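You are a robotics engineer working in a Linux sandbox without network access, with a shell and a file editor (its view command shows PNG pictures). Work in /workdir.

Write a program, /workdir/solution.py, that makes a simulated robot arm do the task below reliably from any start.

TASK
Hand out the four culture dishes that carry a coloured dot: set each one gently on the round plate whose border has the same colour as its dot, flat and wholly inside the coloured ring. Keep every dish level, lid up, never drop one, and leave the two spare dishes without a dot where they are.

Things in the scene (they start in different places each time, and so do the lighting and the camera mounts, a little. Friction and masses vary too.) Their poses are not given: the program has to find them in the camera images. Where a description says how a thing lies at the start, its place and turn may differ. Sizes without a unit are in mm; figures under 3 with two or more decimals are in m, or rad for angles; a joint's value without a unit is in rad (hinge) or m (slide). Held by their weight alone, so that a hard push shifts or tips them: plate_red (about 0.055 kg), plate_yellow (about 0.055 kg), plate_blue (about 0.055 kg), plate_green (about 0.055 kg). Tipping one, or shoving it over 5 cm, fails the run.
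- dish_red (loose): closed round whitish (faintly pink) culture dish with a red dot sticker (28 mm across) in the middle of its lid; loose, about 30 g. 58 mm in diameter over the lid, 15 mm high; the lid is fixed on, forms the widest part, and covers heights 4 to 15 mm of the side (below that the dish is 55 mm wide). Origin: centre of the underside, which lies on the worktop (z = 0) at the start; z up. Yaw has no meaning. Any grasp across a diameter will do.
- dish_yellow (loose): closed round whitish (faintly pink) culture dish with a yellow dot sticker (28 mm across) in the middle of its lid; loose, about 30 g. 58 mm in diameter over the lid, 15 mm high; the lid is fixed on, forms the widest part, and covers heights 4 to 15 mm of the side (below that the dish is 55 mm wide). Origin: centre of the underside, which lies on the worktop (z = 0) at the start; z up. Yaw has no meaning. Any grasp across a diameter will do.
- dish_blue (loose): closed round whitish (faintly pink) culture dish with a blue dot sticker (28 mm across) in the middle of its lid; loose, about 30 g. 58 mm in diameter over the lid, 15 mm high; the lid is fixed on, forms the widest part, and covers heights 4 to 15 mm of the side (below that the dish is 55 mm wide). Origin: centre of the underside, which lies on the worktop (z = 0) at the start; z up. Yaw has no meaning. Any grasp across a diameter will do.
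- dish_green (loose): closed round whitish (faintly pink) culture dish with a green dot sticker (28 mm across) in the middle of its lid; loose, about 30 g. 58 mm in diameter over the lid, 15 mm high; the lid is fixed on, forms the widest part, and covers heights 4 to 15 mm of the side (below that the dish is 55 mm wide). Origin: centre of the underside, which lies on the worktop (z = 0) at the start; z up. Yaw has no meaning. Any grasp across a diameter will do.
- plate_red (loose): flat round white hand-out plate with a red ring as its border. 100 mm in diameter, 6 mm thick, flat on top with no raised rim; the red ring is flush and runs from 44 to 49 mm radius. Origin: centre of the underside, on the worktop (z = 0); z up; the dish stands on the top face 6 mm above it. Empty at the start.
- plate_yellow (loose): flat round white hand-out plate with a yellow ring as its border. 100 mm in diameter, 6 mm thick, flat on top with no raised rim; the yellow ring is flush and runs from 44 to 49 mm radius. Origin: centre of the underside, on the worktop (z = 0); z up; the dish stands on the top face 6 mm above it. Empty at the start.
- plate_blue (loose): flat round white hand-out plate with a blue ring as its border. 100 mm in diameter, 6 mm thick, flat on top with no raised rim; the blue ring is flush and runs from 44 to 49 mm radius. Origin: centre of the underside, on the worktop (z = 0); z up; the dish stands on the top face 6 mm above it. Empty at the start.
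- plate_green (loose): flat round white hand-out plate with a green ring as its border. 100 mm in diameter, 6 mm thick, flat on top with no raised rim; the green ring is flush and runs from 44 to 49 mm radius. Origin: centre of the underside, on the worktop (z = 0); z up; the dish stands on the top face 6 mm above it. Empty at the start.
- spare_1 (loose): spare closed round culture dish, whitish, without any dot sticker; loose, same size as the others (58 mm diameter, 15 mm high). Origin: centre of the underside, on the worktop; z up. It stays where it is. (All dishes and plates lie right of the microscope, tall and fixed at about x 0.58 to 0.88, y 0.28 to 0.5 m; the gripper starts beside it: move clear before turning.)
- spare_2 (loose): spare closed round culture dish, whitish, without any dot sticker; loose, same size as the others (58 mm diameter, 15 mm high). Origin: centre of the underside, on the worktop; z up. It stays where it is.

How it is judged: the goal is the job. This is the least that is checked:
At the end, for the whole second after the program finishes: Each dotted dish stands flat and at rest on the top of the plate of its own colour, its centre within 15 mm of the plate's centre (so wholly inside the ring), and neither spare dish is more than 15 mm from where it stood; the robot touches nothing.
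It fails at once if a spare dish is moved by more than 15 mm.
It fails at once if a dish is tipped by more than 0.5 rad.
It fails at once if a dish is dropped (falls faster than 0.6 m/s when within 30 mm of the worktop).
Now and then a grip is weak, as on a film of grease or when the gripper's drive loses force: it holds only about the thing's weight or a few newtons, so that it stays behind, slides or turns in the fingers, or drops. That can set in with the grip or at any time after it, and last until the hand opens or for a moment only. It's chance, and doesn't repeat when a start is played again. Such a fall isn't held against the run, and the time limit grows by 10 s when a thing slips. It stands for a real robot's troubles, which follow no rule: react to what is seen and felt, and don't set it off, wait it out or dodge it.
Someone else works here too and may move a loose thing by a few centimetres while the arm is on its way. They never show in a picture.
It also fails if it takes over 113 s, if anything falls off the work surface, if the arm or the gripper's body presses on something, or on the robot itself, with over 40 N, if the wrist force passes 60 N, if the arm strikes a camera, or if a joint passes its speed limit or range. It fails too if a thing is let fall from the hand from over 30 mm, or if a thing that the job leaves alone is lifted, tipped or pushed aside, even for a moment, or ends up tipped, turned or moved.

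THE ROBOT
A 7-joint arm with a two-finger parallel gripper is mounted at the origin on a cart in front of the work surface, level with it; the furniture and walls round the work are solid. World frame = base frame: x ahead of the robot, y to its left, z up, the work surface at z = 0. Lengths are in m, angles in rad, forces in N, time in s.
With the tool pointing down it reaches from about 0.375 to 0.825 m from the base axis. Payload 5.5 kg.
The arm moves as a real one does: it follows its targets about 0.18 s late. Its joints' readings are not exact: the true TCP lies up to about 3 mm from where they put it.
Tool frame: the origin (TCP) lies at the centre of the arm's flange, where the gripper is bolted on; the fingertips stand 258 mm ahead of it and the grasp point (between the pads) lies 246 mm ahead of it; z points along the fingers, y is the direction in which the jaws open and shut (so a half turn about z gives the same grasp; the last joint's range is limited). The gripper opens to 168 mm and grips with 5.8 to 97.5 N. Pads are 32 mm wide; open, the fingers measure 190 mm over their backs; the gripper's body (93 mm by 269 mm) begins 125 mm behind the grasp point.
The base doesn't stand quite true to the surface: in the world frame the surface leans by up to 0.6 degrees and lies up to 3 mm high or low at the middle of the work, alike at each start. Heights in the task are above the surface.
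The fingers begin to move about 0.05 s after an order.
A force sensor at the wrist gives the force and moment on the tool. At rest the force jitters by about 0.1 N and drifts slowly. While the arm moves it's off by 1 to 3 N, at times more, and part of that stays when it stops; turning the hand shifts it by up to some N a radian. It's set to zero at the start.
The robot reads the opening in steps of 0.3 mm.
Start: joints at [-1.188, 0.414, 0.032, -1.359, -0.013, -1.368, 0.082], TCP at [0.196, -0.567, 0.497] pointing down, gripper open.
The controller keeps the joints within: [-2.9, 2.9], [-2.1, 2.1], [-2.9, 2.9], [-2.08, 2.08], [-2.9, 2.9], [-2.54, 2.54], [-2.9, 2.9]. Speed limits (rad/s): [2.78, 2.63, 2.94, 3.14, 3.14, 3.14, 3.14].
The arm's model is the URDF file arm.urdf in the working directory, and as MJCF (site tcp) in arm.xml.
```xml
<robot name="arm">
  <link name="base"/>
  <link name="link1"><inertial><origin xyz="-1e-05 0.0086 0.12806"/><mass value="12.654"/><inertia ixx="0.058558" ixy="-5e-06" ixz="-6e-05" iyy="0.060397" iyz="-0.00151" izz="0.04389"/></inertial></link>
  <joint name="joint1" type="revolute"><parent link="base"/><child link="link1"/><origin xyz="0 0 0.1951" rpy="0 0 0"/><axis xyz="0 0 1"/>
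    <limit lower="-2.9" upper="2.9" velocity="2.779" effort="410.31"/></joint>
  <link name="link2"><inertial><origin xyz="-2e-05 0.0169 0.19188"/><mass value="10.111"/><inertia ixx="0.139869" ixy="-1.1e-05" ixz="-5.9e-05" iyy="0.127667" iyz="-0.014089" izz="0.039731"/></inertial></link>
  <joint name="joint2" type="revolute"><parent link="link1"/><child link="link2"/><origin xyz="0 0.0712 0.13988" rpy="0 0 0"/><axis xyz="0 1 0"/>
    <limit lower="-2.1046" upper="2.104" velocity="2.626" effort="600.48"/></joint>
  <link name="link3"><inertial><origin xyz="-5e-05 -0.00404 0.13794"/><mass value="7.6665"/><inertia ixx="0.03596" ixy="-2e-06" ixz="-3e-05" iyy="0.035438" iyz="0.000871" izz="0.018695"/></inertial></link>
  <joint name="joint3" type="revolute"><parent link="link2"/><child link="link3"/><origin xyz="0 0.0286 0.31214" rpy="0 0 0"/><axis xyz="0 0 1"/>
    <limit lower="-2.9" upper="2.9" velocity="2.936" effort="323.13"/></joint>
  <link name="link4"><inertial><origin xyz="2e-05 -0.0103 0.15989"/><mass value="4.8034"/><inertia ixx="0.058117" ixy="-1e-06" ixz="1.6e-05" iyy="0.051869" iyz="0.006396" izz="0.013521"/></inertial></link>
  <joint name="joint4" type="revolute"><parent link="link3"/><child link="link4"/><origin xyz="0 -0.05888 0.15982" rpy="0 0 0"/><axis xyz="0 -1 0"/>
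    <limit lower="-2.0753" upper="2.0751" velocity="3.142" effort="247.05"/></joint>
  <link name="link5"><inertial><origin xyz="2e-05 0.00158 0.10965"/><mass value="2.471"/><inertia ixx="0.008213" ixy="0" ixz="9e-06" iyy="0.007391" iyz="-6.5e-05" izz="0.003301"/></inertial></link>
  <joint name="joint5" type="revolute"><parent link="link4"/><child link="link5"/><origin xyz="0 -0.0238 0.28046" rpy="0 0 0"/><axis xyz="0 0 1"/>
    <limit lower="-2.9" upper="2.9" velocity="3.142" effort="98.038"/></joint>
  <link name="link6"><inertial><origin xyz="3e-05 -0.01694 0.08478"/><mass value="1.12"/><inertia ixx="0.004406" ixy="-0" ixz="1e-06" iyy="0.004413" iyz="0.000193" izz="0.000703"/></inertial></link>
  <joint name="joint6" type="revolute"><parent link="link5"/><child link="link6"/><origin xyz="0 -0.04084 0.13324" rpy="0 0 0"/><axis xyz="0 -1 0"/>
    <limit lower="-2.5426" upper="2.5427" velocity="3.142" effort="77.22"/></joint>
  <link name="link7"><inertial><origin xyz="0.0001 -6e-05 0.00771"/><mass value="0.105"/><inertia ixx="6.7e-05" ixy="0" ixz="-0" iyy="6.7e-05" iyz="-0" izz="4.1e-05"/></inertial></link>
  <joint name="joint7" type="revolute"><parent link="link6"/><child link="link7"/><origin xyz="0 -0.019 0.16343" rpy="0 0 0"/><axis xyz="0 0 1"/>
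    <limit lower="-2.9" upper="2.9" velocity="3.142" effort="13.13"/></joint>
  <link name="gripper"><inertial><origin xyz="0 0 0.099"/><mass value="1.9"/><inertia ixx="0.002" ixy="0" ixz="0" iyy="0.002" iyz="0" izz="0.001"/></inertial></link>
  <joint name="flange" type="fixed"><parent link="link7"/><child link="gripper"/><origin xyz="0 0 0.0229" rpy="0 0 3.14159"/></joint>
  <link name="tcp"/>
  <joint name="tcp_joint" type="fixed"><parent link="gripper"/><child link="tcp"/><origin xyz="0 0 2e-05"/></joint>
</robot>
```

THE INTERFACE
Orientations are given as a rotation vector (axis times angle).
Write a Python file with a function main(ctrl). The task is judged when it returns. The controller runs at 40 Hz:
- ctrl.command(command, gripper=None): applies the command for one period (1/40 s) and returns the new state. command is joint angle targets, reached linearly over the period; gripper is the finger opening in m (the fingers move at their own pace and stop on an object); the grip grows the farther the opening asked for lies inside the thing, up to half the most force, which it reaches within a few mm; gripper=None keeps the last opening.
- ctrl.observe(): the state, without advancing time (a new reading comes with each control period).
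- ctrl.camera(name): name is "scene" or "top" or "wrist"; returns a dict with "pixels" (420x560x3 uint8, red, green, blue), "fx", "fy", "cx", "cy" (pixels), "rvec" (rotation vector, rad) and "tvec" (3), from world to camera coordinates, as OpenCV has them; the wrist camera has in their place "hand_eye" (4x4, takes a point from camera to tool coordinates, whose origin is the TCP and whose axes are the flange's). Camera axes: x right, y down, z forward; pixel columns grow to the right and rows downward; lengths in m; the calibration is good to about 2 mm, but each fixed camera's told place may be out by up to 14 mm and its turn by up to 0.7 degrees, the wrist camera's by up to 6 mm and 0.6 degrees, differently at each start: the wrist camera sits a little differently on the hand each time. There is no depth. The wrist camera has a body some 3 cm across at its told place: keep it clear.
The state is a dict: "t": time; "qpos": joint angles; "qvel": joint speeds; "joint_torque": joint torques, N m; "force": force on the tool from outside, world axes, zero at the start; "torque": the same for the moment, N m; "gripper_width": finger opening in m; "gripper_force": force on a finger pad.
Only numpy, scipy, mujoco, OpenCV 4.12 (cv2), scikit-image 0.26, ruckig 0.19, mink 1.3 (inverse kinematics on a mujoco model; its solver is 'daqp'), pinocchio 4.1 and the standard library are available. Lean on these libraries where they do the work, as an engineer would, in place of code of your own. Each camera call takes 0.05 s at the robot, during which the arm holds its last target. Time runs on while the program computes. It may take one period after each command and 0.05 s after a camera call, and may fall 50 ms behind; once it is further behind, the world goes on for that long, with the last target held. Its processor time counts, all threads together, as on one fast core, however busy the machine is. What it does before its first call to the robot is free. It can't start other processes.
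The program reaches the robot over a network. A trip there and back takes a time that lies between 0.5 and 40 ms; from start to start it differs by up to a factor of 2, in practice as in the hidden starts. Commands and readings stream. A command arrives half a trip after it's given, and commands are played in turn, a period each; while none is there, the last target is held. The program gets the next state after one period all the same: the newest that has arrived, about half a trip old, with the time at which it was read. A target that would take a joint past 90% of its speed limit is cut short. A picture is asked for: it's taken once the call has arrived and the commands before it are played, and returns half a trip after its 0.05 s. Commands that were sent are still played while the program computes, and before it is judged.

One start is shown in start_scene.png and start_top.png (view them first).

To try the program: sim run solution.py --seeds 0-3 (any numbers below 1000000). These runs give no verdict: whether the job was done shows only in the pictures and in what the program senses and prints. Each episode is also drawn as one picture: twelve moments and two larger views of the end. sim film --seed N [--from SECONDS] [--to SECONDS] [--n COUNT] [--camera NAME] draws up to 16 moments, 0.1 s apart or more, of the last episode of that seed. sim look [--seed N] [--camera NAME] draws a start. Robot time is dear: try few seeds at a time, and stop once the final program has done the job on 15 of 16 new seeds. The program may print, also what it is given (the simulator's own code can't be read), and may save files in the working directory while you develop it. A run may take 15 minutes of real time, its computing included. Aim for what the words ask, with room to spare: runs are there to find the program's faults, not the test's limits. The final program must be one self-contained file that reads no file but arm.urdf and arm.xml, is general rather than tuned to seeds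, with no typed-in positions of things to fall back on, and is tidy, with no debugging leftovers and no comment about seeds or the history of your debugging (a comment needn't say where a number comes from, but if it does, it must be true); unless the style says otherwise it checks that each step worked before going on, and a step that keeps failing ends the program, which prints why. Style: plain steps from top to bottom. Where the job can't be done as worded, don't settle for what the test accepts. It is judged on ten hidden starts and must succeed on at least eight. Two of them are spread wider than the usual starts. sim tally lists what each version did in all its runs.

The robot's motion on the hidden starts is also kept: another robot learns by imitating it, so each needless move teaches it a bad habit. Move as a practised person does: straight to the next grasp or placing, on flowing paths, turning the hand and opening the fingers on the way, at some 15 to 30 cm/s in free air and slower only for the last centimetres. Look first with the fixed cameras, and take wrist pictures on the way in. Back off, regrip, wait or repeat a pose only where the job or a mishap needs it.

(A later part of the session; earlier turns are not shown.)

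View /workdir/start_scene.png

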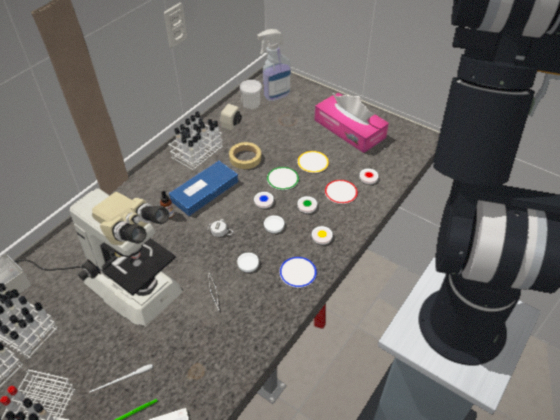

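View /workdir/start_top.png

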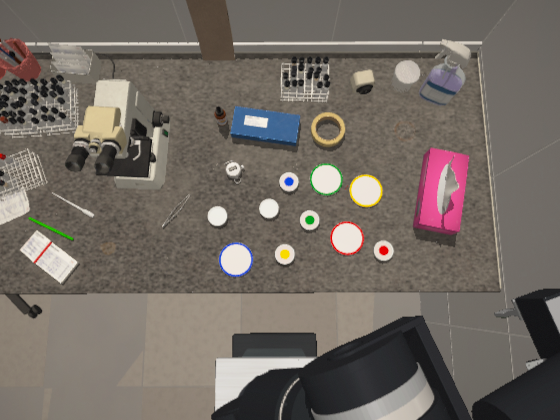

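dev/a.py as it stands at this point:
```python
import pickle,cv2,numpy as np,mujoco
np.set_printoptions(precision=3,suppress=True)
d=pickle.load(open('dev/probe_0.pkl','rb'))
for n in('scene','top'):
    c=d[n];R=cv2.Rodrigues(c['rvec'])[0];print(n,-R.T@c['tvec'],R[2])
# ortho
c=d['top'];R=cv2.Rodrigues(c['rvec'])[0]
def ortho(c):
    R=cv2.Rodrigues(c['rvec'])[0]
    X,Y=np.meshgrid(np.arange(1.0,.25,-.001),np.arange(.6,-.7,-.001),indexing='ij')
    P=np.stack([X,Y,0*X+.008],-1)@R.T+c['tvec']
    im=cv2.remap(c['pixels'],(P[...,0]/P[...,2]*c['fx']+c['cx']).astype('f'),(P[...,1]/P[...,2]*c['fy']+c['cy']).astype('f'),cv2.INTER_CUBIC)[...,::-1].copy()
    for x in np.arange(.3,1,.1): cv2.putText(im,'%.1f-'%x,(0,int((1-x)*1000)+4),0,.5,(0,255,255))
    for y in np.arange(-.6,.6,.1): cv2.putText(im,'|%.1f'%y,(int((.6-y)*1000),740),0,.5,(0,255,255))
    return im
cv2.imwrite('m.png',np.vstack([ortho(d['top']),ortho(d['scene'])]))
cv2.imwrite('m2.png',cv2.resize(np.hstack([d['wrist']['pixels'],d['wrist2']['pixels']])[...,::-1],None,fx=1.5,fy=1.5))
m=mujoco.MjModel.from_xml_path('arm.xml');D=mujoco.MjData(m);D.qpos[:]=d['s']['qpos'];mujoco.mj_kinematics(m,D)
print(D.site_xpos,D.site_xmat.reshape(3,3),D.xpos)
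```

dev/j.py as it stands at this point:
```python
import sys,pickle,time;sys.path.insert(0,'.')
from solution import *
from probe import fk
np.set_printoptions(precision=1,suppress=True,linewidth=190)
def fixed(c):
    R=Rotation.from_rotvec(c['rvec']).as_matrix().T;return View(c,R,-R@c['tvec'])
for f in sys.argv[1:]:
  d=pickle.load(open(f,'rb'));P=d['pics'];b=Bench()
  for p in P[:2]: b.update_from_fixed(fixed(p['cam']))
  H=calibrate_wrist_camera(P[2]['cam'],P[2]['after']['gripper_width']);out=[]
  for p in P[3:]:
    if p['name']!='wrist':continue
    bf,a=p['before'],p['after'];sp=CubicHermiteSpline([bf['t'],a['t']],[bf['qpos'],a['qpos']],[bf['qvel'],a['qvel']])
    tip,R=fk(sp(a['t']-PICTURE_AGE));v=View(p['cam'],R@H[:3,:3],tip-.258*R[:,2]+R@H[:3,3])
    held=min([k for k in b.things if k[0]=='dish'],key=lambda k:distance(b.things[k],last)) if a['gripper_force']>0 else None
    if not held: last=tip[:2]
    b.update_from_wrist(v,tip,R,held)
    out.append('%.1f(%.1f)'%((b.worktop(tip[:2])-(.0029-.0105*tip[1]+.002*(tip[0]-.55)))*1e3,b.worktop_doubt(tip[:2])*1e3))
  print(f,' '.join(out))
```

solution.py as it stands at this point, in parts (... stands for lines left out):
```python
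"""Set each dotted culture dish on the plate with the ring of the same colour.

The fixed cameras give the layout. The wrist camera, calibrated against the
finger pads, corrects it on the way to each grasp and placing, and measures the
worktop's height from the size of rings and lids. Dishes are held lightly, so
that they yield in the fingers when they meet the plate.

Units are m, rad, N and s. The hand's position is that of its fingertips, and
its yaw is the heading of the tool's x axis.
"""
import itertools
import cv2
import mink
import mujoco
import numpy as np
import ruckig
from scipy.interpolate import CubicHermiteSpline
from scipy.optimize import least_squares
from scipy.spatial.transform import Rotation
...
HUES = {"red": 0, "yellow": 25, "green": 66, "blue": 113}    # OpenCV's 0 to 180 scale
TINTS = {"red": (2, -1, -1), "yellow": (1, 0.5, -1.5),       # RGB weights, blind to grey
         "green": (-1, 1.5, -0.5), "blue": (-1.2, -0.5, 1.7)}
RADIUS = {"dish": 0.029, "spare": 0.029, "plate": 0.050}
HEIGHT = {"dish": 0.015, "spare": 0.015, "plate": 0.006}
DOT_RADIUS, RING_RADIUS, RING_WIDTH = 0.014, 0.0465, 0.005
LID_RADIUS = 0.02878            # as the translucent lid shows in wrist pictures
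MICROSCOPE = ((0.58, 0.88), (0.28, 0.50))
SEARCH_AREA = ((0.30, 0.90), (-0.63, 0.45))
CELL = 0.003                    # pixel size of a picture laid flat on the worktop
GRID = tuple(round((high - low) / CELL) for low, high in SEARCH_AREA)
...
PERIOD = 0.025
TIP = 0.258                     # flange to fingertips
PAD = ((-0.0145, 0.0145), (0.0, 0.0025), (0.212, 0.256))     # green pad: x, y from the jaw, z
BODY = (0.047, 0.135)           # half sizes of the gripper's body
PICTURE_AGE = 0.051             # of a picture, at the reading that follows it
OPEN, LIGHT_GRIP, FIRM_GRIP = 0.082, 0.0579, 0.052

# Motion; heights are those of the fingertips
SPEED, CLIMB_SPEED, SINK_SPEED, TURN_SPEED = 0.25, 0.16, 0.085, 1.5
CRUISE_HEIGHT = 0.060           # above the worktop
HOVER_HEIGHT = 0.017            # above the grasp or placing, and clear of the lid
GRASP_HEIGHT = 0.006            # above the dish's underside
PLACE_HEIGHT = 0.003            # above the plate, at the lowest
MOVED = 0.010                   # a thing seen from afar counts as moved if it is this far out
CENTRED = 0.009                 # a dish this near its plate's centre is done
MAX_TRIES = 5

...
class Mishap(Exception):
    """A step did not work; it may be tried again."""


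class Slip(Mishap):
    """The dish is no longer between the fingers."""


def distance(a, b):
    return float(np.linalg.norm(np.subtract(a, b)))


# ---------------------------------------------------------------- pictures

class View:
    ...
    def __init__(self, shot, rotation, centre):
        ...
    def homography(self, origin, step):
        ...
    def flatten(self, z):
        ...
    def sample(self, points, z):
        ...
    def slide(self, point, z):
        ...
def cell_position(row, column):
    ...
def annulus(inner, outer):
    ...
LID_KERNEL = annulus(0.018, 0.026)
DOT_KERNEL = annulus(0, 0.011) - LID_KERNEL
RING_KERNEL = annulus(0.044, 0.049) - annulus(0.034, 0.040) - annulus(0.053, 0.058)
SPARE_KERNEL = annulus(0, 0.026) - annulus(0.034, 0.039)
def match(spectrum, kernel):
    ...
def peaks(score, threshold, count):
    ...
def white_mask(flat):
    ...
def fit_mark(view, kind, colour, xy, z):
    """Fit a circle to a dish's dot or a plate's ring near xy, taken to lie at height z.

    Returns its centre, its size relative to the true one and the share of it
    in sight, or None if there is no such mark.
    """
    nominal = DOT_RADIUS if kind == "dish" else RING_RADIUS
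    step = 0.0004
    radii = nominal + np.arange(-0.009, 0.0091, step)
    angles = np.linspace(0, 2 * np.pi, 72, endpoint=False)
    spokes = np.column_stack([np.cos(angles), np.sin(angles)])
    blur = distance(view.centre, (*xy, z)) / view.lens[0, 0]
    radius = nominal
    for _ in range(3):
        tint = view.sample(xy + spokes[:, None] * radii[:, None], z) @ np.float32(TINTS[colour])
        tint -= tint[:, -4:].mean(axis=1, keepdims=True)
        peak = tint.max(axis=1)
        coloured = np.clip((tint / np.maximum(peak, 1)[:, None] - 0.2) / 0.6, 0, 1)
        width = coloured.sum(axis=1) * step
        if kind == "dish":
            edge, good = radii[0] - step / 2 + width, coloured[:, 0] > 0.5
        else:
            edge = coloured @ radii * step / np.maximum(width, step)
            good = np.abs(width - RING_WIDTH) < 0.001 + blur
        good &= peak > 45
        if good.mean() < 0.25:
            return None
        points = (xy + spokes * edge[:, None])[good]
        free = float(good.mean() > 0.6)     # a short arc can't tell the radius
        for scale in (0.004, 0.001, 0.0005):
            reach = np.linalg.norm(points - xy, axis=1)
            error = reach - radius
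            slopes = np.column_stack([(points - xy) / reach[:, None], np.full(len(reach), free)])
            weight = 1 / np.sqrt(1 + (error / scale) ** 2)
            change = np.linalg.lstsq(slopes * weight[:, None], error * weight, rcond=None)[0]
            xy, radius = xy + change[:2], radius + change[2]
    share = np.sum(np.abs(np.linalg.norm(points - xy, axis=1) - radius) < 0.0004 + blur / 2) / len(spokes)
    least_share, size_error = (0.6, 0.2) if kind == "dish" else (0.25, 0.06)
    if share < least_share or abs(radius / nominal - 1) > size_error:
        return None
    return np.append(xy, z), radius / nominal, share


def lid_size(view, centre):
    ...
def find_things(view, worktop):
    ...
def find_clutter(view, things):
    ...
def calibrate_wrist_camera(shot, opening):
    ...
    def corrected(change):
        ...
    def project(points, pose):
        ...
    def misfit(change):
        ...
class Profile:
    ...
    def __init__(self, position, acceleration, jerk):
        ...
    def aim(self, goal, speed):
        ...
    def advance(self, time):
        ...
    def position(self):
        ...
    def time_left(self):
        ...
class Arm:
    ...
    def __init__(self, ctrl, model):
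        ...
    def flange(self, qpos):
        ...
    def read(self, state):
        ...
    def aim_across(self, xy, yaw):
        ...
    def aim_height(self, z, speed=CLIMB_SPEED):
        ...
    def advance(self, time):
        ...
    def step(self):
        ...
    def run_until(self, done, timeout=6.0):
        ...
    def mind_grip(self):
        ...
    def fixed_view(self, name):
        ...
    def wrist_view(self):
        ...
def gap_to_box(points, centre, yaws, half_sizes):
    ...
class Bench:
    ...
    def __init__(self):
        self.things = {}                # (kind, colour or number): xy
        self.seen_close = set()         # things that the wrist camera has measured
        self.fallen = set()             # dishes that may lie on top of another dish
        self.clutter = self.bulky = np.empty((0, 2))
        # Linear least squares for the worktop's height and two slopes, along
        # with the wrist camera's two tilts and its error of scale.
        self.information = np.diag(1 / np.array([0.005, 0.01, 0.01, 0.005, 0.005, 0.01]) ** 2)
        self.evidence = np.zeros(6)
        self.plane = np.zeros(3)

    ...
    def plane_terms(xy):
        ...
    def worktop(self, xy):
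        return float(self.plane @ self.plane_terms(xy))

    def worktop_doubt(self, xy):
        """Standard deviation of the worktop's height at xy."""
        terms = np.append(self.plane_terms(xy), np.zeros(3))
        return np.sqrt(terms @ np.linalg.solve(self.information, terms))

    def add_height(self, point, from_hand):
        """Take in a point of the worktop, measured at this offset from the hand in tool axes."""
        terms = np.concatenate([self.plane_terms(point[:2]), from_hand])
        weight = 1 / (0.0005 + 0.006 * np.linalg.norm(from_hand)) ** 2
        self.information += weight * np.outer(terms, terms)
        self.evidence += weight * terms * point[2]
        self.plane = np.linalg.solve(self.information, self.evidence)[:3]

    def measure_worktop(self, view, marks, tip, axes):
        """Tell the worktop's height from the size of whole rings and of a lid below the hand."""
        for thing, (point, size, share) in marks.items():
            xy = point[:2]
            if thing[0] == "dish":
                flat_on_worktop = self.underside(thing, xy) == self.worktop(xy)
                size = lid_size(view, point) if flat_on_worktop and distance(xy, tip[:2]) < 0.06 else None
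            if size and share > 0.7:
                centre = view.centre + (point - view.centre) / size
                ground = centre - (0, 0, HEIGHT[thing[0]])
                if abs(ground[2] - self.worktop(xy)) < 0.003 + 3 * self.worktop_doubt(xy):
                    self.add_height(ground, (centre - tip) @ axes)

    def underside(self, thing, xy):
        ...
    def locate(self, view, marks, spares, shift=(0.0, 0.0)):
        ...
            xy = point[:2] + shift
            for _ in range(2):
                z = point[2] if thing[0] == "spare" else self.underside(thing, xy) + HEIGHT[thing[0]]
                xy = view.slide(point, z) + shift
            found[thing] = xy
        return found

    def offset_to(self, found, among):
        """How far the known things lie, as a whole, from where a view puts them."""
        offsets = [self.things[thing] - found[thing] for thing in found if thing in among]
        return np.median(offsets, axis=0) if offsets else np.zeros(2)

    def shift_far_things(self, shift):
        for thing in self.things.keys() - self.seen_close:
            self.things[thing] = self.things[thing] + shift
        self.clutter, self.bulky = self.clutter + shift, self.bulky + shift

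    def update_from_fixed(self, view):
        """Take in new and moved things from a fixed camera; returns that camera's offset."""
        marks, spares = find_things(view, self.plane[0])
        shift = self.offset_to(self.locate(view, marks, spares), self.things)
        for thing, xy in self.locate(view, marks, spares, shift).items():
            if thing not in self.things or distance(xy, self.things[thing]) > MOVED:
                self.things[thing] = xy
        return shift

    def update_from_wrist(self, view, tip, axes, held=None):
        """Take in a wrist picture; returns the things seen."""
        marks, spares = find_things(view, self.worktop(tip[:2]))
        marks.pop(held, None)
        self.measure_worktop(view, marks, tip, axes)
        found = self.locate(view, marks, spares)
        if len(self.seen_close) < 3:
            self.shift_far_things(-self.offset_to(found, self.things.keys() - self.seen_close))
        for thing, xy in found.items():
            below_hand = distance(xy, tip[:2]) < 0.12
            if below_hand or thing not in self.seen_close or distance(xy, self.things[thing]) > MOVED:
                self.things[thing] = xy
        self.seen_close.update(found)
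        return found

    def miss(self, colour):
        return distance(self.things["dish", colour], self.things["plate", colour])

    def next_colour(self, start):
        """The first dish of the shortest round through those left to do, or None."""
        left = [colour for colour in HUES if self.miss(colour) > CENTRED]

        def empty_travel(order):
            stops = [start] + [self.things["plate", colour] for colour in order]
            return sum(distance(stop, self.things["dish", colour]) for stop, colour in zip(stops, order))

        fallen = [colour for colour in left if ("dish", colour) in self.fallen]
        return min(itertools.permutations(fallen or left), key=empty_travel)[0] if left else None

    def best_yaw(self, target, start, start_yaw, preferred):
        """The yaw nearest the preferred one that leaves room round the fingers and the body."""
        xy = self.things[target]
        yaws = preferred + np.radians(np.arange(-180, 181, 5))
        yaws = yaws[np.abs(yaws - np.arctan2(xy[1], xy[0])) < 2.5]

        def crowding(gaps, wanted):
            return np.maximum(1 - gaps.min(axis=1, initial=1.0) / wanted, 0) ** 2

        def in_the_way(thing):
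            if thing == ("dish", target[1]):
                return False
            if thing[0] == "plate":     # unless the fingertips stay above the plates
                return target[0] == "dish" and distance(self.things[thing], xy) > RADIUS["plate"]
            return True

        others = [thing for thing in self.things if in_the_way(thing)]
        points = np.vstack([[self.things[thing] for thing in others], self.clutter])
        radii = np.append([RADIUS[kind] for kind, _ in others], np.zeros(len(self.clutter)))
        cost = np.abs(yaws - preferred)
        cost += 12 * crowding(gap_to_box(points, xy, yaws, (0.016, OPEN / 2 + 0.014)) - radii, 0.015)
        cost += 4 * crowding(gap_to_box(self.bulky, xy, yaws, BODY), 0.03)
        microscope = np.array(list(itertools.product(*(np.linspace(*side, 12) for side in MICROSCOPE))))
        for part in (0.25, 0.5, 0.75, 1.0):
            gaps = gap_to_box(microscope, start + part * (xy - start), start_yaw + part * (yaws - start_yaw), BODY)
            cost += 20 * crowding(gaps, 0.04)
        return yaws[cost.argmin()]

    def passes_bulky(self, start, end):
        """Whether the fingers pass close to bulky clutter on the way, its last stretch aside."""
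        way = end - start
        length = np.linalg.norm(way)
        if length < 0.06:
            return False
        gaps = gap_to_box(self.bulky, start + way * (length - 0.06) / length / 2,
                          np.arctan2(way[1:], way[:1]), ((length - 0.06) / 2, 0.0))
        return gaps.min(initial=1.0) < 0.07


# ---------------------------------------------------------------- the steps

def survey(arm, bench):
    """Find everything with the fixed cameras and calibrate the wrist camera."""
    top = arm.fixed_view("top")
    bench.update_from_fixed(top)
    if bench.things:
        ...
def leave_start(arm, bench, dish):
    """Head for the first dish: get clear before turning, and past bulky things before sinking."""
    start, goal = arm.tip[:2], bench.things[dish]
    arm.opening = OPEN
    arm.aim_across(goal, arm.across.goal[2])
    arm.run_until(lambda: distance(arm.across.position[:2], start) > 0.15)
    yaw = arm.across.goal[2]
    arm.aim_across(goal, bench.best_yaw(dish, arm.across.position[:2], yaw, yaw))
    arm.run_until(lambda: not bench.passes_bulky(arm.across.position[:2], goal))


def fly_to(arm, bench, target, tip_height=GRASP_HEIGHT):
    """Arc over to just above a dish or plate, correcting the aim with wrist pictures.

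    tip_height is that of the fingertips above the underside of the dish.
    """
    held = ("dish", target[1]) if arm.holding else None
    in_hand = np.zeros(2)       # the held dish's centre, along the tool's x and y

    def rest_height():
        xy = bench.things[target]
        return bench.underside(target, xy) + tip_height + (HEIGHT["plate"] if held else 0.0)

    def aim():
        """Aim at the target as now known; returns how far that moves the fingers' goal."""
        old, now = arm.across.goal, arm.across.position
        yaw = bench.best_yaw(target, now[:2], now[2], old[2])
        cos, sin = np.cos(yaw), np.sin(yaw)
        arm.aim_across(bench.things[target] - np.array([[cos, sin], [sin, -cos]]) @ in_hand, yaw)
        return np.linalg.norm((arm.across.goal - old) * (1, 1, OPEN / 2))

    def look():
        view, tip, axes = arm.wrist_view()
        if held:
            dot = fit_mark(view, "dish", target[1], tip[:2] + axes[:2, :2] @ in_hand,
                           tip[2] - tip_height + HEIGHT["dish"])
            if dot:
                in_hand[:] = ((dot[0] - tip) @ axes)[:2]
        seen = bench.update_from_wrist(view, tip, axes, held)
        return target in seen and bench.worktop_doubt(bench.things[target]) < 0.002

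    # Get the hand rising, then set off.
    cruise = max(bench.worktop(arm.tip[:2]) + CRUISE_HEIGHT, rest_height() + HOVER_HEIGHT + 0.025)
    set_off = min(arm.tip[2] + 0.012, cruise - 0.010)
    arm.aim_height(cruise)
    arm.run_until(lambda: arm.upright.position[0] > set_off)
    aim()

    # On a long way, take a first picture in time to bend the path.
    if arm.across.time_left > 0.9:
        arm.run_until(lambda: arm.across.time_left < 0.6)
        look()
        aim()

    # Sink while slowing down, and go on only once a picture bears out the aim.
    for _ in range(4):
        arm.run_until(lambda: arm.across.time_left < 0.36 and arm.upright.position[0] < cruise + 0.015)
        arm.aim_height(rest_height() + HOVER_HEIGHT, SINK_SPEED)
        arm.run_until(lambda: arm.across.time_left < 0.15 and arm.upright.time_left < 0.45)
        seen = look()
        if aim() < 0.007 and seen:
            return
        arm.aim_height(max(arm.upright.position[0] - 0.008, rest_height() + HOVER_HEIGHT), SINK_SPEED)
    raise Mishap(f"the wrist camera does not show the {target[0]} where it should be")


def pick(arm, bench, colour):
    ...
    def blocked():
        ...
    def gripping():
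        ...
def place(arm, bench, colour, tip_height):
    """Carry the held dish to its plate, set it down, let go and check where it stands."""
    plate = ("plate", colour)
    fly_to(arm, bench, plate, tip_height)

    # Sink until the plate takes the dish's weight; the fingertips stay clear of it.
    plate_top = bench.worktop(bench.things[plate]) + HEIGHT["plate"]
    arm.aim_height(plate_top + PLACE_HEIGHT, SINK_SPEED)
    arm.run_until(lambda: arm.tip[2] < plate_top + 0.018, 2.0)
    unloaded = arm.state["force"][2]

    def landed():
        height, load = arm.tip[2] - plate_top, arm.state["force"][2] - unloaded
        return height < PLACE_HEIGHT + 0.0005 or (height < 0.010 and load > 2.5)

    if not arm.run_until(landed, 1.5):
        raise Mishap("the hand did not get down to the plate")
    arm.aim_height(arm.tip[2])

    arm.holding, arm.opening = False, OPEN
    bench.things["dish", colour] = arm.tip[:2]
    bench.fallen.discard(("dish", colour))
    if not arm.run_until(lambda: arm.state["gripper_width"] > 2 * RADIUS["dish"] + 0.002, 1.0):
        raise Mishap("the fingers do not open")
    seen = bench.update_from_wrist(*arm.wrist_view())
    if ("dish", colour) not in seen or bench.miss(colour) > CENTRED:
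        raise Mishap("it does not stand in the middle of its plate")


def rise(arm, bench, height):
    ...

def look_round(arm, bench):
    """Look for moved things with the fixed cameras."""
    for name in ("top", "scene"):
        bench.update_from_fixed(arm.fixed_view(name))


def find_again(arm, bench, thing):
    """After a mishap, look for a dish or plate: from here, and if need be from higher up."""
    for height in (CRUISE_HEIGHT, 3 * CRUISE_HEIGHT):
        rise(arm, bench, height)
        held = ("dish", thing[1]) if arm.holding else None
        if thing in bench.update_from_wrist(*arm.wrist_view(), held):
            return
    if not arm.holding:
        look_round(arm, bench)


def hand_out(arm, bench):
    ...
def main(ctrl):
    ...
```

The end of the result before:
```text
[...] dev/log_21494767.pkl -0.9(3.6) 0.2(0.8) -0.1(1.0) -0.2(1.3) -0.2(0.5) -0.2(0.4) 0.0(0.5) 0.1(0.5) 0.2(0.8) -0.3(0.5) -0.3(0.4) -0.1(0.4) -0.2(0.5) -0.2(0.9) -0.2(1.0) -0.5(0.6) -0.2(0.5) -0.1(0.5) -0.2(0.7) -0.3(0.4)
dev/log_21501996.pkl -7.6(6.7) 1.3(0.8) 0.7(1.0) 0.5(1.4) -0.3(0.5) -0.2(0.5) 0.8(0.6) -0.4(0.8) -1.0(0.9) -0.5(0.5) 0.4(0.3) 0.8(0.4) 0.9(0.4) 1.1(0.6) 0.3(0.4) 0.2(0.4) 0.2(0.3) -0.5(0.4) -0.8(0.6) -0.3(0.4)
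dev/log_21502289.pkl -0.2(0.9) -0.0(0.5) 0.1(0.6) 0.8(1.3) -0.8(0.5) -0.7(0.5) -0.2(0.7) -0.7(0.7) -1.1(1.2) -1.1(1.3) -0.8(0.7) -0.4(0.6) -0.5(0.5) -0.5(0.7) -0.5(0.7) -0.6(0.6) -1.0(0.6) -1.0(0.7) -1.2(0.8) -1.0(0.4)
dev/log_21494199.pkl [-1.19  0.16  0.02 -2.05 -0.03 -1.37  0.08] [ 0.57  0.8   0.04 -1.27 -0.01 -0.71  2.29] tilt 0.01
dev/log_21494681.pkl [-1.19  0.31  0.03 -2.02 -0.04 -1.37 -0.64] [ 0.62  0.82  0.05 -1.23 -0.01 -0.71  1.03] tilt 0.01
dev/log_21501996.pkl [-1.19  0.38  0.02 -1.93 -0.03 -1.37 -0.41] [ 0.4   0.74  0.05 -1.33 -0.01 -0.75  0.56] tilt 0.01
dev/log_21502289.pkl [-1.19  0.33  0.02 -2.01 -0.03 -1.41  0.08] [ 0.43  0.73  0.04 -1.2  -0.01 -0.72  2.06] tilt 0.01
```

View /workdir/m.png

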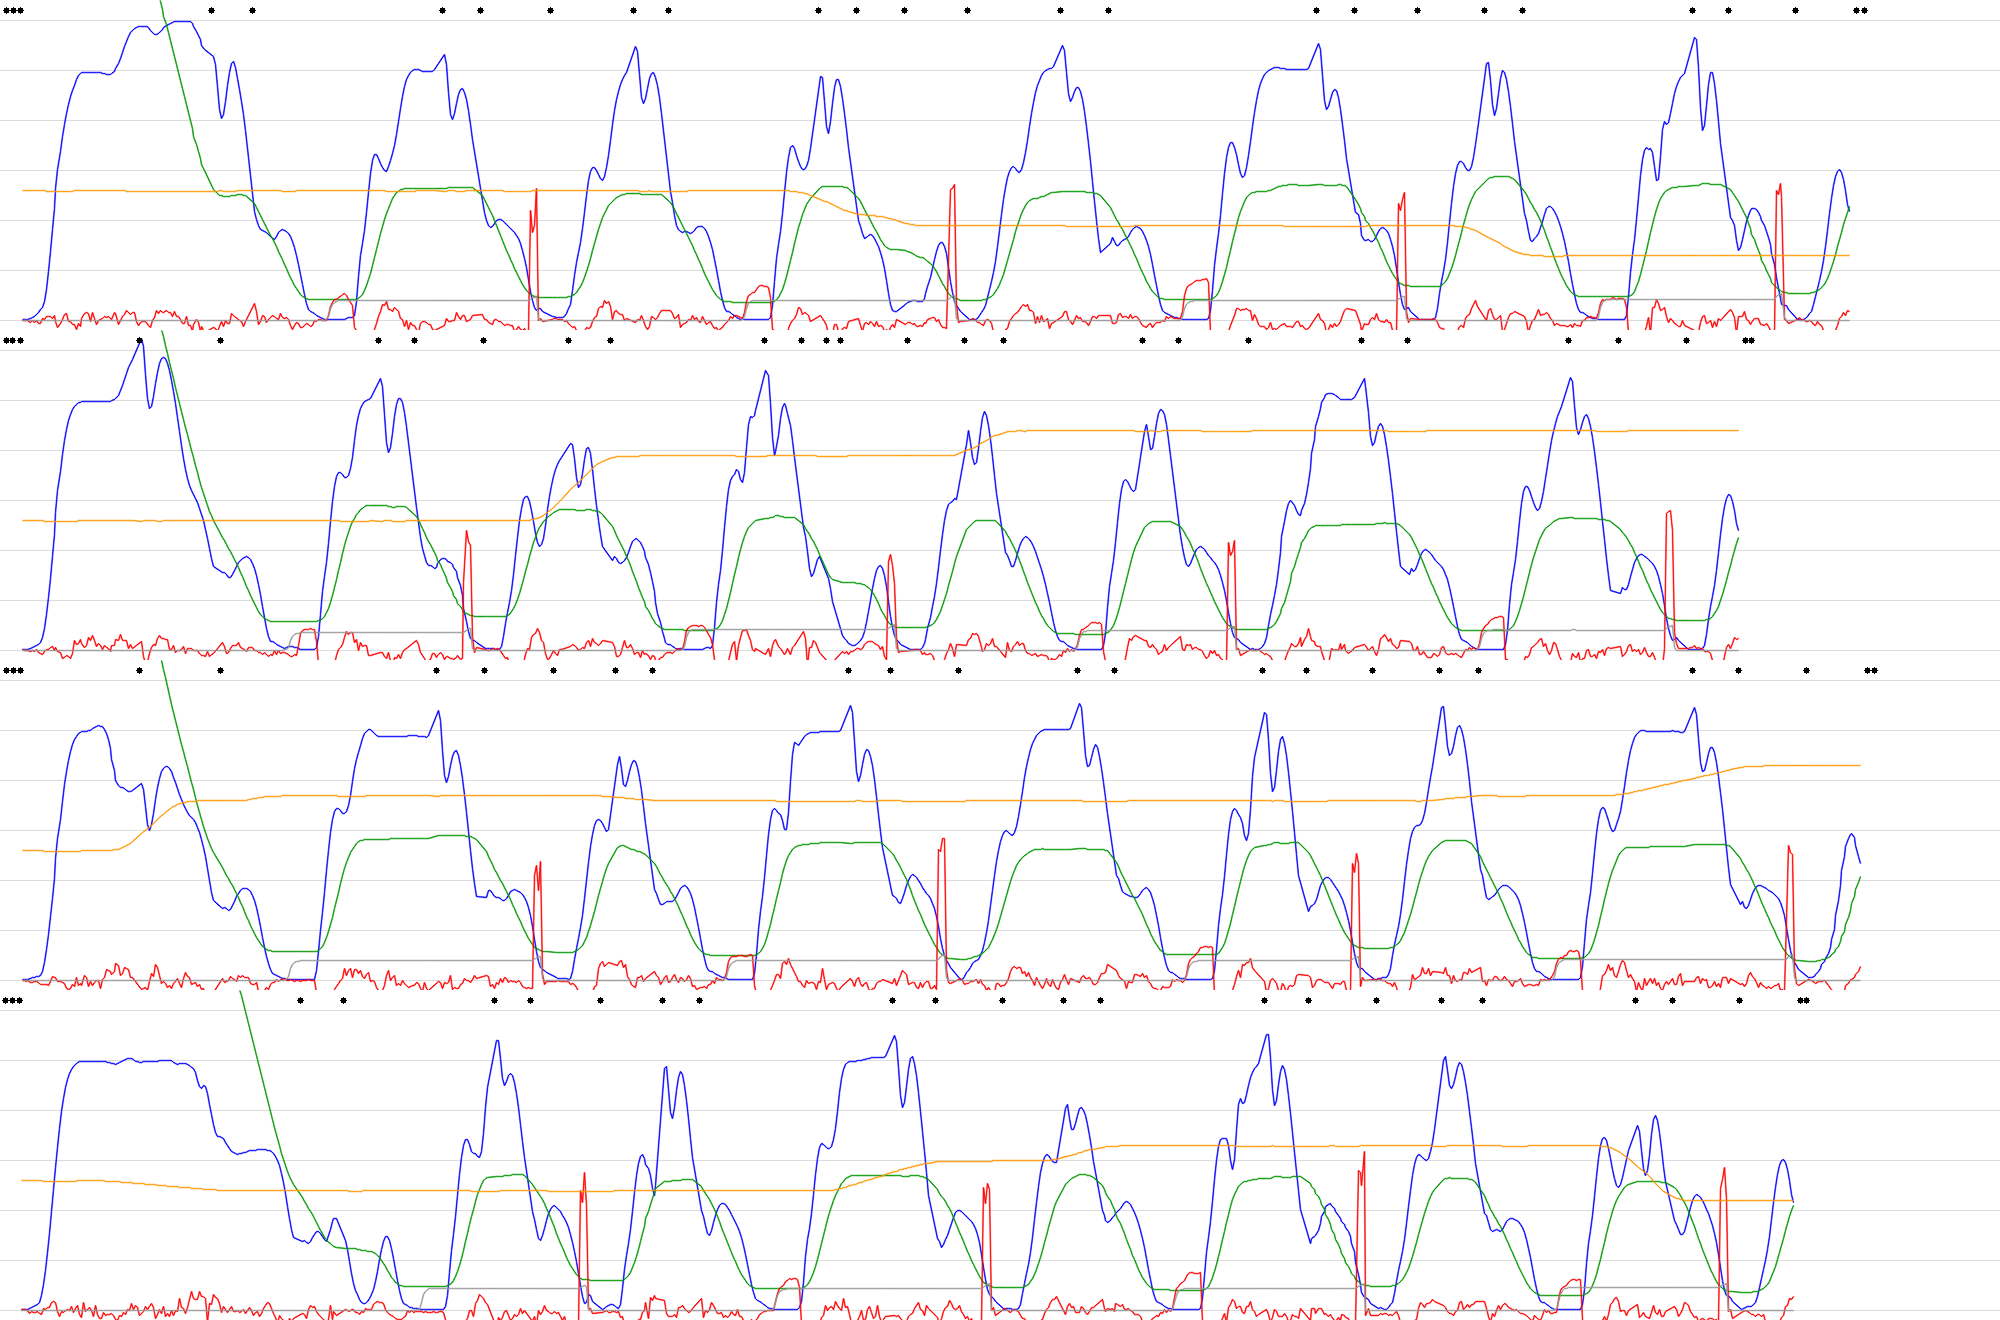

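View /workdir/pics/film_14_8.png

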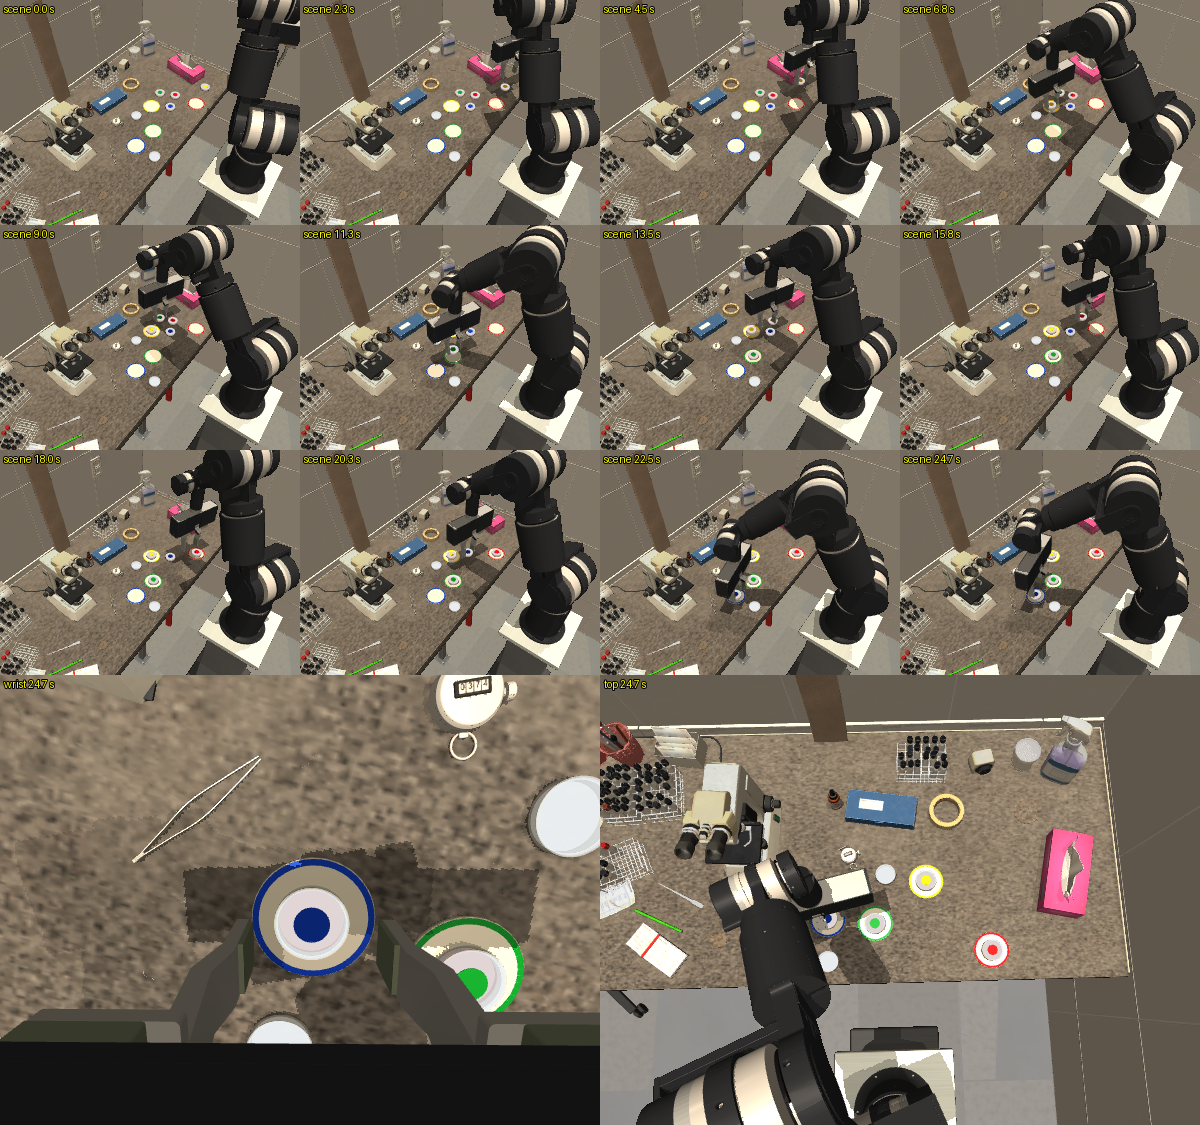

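```bash
cd /workdir; python - <<'E'
s=open('solution.py').read()
def rep(a,b):
    global s
    assert s.count(a)==1,a
    s=s.replace(a,b)
def between(a,b,new):
    global s
    i=s.index(a);j=s.index(b,i);s=s[:i]+new+s[j:]
rep('''def distance(a, b)''','''class NotSeen(Mishap):
    """A thing is not where it was thought to be."""


def distance(a, b)''')
rep('raise Mishap(f"the wrist camera does not show the {target','raise NotSeen(f"the wrist camera does not show the {target')
rep("free = float(good.mean() > 0.6) ","free = float(good.mean() > 0.4) ")
rep("def add_height(self, point, from_hand):","def add_height(self, point, from_hand, share):")
rep('''"""Take in a point of the worktop, measured at this offset from the hand in tool axes."""''','''"""Take in a worktop point, seen at an offset from the hand through a share of a circle."""''')
rep("weight = 1 / (0.0005 + 0.006 * np.linalg.norm(from_hand)) ** 2","weight = (share / (0.0005 + 0.006 * np.linalg.norm(from_hand))) ** 2")
rep("if size and share > 0.7:",'if size and share > (0.8 if thing[0] == "dish" else 0.42):')
rep("(centre - tip) @ axes)\n","(centre - tip) @ axes, share)\n")
rep("size of whole rings","size of rings")
rep("""        self.seen_close = set()         # things that the wrist camera has measured
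""","""        self.seen_close = {}            # things the wrist camera has measured: the fixed cameras' error
        self.correction = np.zeros(2)   # applied so far to what only the fixed cameras have seen
        self.guessed = set()            # dishes not seen since they left the hand
""")
between("    def offset_to(","    def miss(",'''    def shift_far_things(self, shift):
        """Move everything that only the fixed cameras have seen."""
        for thing in self.things.keys() - self.seen_close.keys():
            self.things[thing] = self.things[thing] + shift
        self.clutter, self.bulky = self.clutter + shift, self.bulky + shift
        self.correction = self.correction + shift

    def update_from_fixed(self, view):
        """Take in new and moved things from a fixed camera; returns the shift that aligns it."""
        marks, spares = find_things(view, self.plane[0])
        offsets = [self.things[thing] - xy for thing, xy in self.locate(view, marks, spares).items()
                   if thing in self.things and thing not in self.guessed]
        if self.things and len(offsets) < 3:
            return np.zeros(2)
        shift = np.median(offsets, axis=0) if offsets else np.zeros(2)
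        for thing, xy in self.locate(view, marks, spares, shift).items():
            if thing not in self.things or distance(xy, self.things[thing]) > MOVED:
                self.things[thing] = xy
            self.guessed.discard(thing)
        return shift

    def update_from_wrist(self, view, tip, axes, held=None):
        """Take in a wrist picture; returns the things seen."""
        marks, spares = find_things(view, self.worktop(tip[:2]))
        marks.pop(held, None)
        self.measure_worktop(view, marks, tip, axes)
        found = self.locate(view, marks, spares)
        for thing, xy in found.items():
            change = xy - self.things[thing]
            if thing not in self.seen_close or distance(xy, tip[:2]) < 0.12 or np.hypot(*change) > MOVED:
                self.things[thing] = xy
            self.seen_close.setdefault(thing, change + self.correction)
            self.guessed.discard(thing)
        if self.seen_close:
            self.shift_far_things(np.median(list(self.seen_close.values()), axis=0) - self.correction)
        return found

    def let_go(self, dish, xy, fell):
        """Note that a dish has left the hand at about xy."""
        self.things[dish] = xy
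        self.guessed.add(dish)
        self.fallen = self.fallen | {dish} if fell else self.fallen - {dish}

''')
rep("        left = [colour for colour in HUES if self.miss(colour) > CENTRED]","        left = [colour for colour in HUES if not self.is_done(colour)]")
rep("    def next_colour(",'''    def is_done(self, colour):
        return ("dish", colour) not in self.guessed and self.miss(colour) <= CENTRED

    def next_colour(''')
rep("        cost = np.abs(yaws - preferred)\n","        cost = np.abs(yaws - preferred) + 0.5 * (yaws != preferred)\n")
rep('''            gaps = gap_to_box(microscope, start + part * (xy - start), start_yaw + part * (yaws - start_yaw), BODY)
            cost += 20 * crowding(gaps, 0.04)
''','''            on_the_way = start + part * (xy - start), start_yaw + part * (yaws - start_yaw)
            cost += 20 * crowding(gap_to_box(microscope, *on_the_way, BODY), 0.04)
''')
between("    def passes_bulky(","# ---------------------------------------------------------------- the steps",'''    def is_clear(self, start, end):
        """Whether a straight way keeps the fingers off bulky clutter, or no nearer than its ends."""
        way = end - start
        gaps = gap_to_box(self.bulky, (start + end) / 2, np.arctan2(way[1:], way[:1]), (np.hypot(*way) / 2, 0))
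        at_ends = min(np.linalg.norm(self.bulky - xy, axis=1).min(initial=1.0) for xy in (start, end))
        return gaps.min(initial=1.0) > min(0.075, at_ends - 0.002)

    def detour(self, start, end):
        """A point to head for where bulky clutter blocks the straight way, or None."""
        if self.is_clear(start, end):
            return None
        aside = (end - start)[::-1] * (1, -1) / distance(start, end)
        points = [(start + end) / 2 + side * step * aside for step in np.arange(0.02, 0.2, 0.02) for side in (1, -1)]
        return next((point for point in points
                     if np.linalg.norm(self.bulky - point, axis=1).min() > 0.075
                     and self.is_clear(start, point) and self.is_clear(point, end)), None)


''')
rep("not bench.passes_bulky(arm.across.position[:2], goal))","bench.is_clear(arm.across.position[:2], goal))")
rep("""    arm.run_until(lambda: arm.upright.position[0] > set_off)
""","""    arm.run_until(lambda: arm.upright.position[0] > set_off)
    via = bench.detour(arm.across.position[:2], bench.things[target])
    if via is not None:
        arm.aim_across(via, arm.across.goal[2])
        arm.run_until(lambda: bench.is_clear(arm.across.position[:2], bench.things[target]))
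""")
rep("# Get the hand rising, then set off.","# Get the hand rising, then set off, round anything bulky.")
rep('''    fly_to(arm, bench, plate, tip_height)
''','''    try:
        fly_to(arm, bench, plate, tip_height)
    except NotSeen:
        find_again(arm, bench, plate, SEARCH_HEIGHT)
        fly_to(arm, bench, plate, tip_height)
''')
rep("HOVER_HEIGHT = 0.017","SEARCH_HEIGHT = 0.160           # above the worktop, for a wider view\nHOVER_HEIGHT = 0.017")
rep('''    bench.things["dish", colour] = arm.tip[:2]
    bench.fallen.discard(("dish", colour))
''','''    bench.let_go(("dish", colour), arm.tip[:2], fell=False)
''')
rep('''    seen = bench.update_from_wrist(*arm.wrist_view())
    if ("dish", colour) not in seen or bench.miss(colour) > CENTRED:
        raise Mishap("it does not stand in the middle of its plate")''','''    bench.update_from_wrist(*arm.wrist_view())
    if not bench.is_done(colour):
        raise Mishap("it is not seen in the middle of its plate")''')
between("def find_again(","def main(",'''def find_again(arm, bench, thing, height):
    """After a mishap, look for a dish or plate from a height, and if need be with the fixed cameras."""
    rise(arm, bench, height)
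    held = ("dish", thing[1]) if arm.holding else None
    if thing not in bench.update_from_wrist(*arm.wrist_view(), held):
        look_round(arm, bench)


def hand_out(arm, bench):
    """Pick and place until every dish is seen on its plate."""
    tries = dict.fromkeys(HUES, 0)
    colour = bench.next_colour(arm.tip[:2])
    if colour:
        leave_start(arm, bench, ("dish", colour))
    while colour:
        dish = ("dish", colour)
        tries[colour] += 1
        if tries[colour] > MAX_TRIES:
            raise Mishap(f"the {colour} dish is not on its plate after {MAX_TRIES} tries")
        try:
            tip_height = pick(arm, bench, colour)
            place(arm, bench, colour, tip_height)
            print(f"{arm.state['t']:.1f} s: {colour} dish set down, "
                  f"{1000 * bench.miss(colour):.1f} mm from its plate's centre")
        except Mishap as mishap:
            print(f"{arm.state['t']:.1f} s: {colour} dish: {mishap}")
            if arm.holding:
                raise Mishap(f"the {colour} dish can't be set down") from mishap
            if isinstance(mishap, Slip):
                bench.let_go(dish, arm.last_felt, fell=True)
            arm.opening = OPEN
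            find_again(arm, bench, dish, SEARCH_HEIGHT if isinstance(mishap, NotSeen) else CRUISE_HEIGHT)
        colour = bench.next_colour(arm.tip[:2])
        if not colour:
            rise(arm, bench, CRUISE_HEIGHT)
            look_round(arm, bench)
            colour = bench.next_colour(arm.tip[:2])


''')
open('solution.py','w').write(s)
E
python dev/j.py dev/log_*.pkl
cat > dev/m.py <<'E'
import sys,pickle,time;sys.path.insert(0,'.')
from solution import *
d=pickle.load(open('dev/log_21501996.pkl','rb'));c=d['pics'][0]['cam'];R=Rotation.from_rotvec(c['rvec']).as_matrix().T;v=View(c,R,-R@c['tvec'])
b=Bench();b.update_from_fixed(v);b.clutter,b.bulky=find_clutter(v,b.things);print(b.things['dish','yellow'],b.bulky[np.argmin(b.bulky@[1,-1]+10*(b.bulky[:,1]>-.3))])
for e in[(.62,-.35),(.7,-.36),(.62,-.1),(.6,-.25),(.45,.1)]:
    t=time.process_time();print(e,b.detour(b.things['dish','yellow'],np.array(e)),b.is_clear(b.things['dish','yellow'],np.array(e)),b.detour(np.array(e),b.things['dish','yellow']),time.process_time()-t)
E
python dev/m.py
cat > drop.py <<'E'
exec(open('dbg.py').read())
# test only: lets the dish go at chosen moments after a grasp
_cmd=Spy.command;ST=dict(t0=None,n=0,until=-1);DELAY=[0.25,None,1.15,None,0.8,None,1.5]
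def command(s,q,g=None):
    st=s.c.observe()
    if st['gripper_force']>5 and ST['t0'] is None and g<.06: ST['t0']=st['t'];ST['d']=DELAY[ST['n']] if ST['n']<len(DELAY) else None;ST['n']+=1
    if g>.07: ST['t0']=None
    if ST['t0'] is not None and ST['d'] is not None and st['t']>ST['t0']+ST['d']: ST['d']=None;ST['until']=st['t']+.12;print('   let go',round(st['t'],2))
    return _cmd(s,q,.060 if st['t']<ST['until'] else g)
Spy.command=command
E
mv dev/log_* dev/old; sim run drop.py --seeds 10-11
```

```text
dev/log_21494199.pkl 0.5(1.6) 0.7(0.8) 1.6(1.4) 0.3(1.1) -0.4(0.6) -0.2(0.5) 0.4(0.6) 0.5(0.6) 0.3(0.7) 0.3(0.6) -0.1(0.5) 0.1(0.6) 1.1(0.6) 0.9(0.8) 0.5(0.8) -0.3(0.6) -0.3(0.5) 0.0(0.5) -0.3(0.4) -0.7(0.5) -0.7(0.4)
dev/log_21494391.pkl -7.1(6.5) 0.3(0.8) 0.7(1.0) 0.2(1.0) -0.3(0.6) -0.1(0.8) 0.2(0.7) 0.1(0.6) 0.0(0.6) -0.3(0.5) -0.3(0.4) -0.1(0.4) -0.2(0.4) -0.5(0.5) -0.6(0.4) -0.2(0.5) 0.0(0.6) -0.4(0.4) -0.7(0.5) -0.6(0.4)
dev/log_21494681.pkl -4.2(5.2) 2.1(0.9) 1.6(0.9) 0.4(1.1) -0.5(0.7) -0.9(0.7) 0.1(0.7) 0.8(1.0) 1.0(1.2) 0.5(0.9) 0.3(0.7) 0.1(0.5) 0.2(0.5) 0.6(0.5) 0.5(0.6) 0.4(0.7) 0.3(0.5) 0.4(0.4) 0.5(0.4) 0.6(0.5) 0.7(0.5) 0.5(0.4)
dev/log_21494767.pkl -0.9(3.6) 0.2(0.8) -0.1(1.0) -0.5(1.0) -0.3(0.6) -0.2(0.5) 0.0(0.5) 0.1(0.5) 0.2(0.7) -0.1(0.5) -0.2(0.5) -0.0(0.5) -0.1(0.5) -0.3(0.8) -0.4(0.6) -0.4(0.5) -0.2(0.4) -0.2(0.4) -0.3(0.5) -0.3(0.5)
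dev/log_21501996.pkl -7.6(6.7) 1.3(0.8) 0.7(1.0) 0.1(1.1) -0.2(0.6) -0.2(0.6) 0.9(0.6) -0.3(0.8) -0.7(0.9) -0.6(0.6) 0.5(0.4) 1.0(0.4) 1.1(0.4) 1.0(0.6) 0.5(0.5) 0.4(0.4) 0.4(0.3) -0.3(0.5) -1.0(0.6) -0.5(0.5)
dev/log_21502289.pkl -0.2(0.9) -0.0(0.5) 0.1(0.6) 0.2(0.9) -0.5(0.6) -0.5(0.6) -0.1(0.7) -0.5(0.7) -0.7(1.0) -0.9(0.6) -0.8(0.5) -0.5(0.5) -0.5(0.4) -0.6(0.6) -0.8(0.5) -0.8(0.5) -1.1(0.5) -1.1(0.5) -1.2(0.6) -1.1(0.5)
[ 0.43905801 -0.44441293] [ 0.525 -0.429]
(0.62, -0.35) [ 0.48326917 -0.30854967] False [ 0.48326917 -0.30854967] 0.0016200939999999608
(0.7, -0.36) [ 0.51412699 -0.23094463] False [ 0.51412699 -0.23094463] 0.002346619999999966
(0.62, -0.1) [ 0.49411839 -0.25360302] False [ 0.49411839 -0.25360302] 0.0012347960000000935
(0.6, -0.25) [ 0.47331101 -0.30894555] False [ 0.47331101 -0.30894555] 0.0012353979999999432
(0.45, 0.1) None True None 0.00020668800000001042
seed 10: ran (43.55 s, 0.07 s of it while the program computed)
  peaks (forces smoothed over 0.04 s; joint_speed as a share of its limit): {'wrist_N': 13.7, 'joint_speed': 0.45}
  printed:
       let go 3.86
    4.1 s: yellow dish: the fingers have lost it
    10.2 s: yellow dish set down, 0.7 mm from its plate's centre
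       let go 13.67
    14.0 s: red dish: the fingers have lost it
       moved 14.3 ('dish', 'red') [-27.  -5.] hand [454. 111.  47.] to [459.  59.]
    17.8 s: red dish set down, 2.6 mm from its plate's centre
       let go 21.56
    21.8 s: blue dish: the fingers have lost it
       moved 22.4 ('dish', 'blue') [-20. -21.] hand [ 625. -235.   65.] to [ 668. -112.]
    26.5 s: blue dish set down, 1.4 mm from its plate's centre
       let go 30.3
    30.6 s: green dish: the fingers have lost it
    33.0 s: green dish: the wrist camera does not show the dish where it should be
    35.6 s: green dish: the wrist camera does not show the dish where it should be
    38.2 s: green dish: the wrist camera does not show the dish where it should be
    40.8 s: green dish: the wrist camera does not show the dish where it should be
    Stopped: the green dish is not on its plate after 5 tries
    dev/log_21524977.pkl
seed 11: ran (35.73 s, 0.05 s of it while the program computed)
  peaks (forces smoothed over 0.04 s; joint_speed as a share of its limit): {'wrist_N': 11.06, 'joint_speed': 0.63}
  printed:
    7.6 s: blue dish set down, 2.1 mm from its plate's centre
       let go 10.28
    10.6 s: yellow dish: the fingers have lost it
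    16.0 s: yellow dish set down, 0.5 mm from its plate's centre
       let go 19.46
    19.7 s: red dish: the fingers have lost it
       moved 20.5 ('dish', 'red') [ 40. -35.] hand [451. -90.  64.] to [530.  34.]
    25.1 s: red dish set down, 1.8 mm from its plate's centre
       let go 28.15
    28.4 s: green dish: the fingers have lost it
       moved 29.2 ('dish', 'green') [-28.  -2.] hand [ 470. -301.   62.] to [ 495. -245.]
    33.5 s: green dish set down, 1.9 mm from its plate's centre
    Done: red 1.9 mm, yellow 0.2 mm, green 1.9 mm, blue 2.3 mm from the plate's centre
    dev/log_21524765.pkl
seed 10 drawn, picture: /workdir/pics/film_16_10.png
seed 11 drawn, picture: /workdir/pics/film_16_11.png
2 run
```

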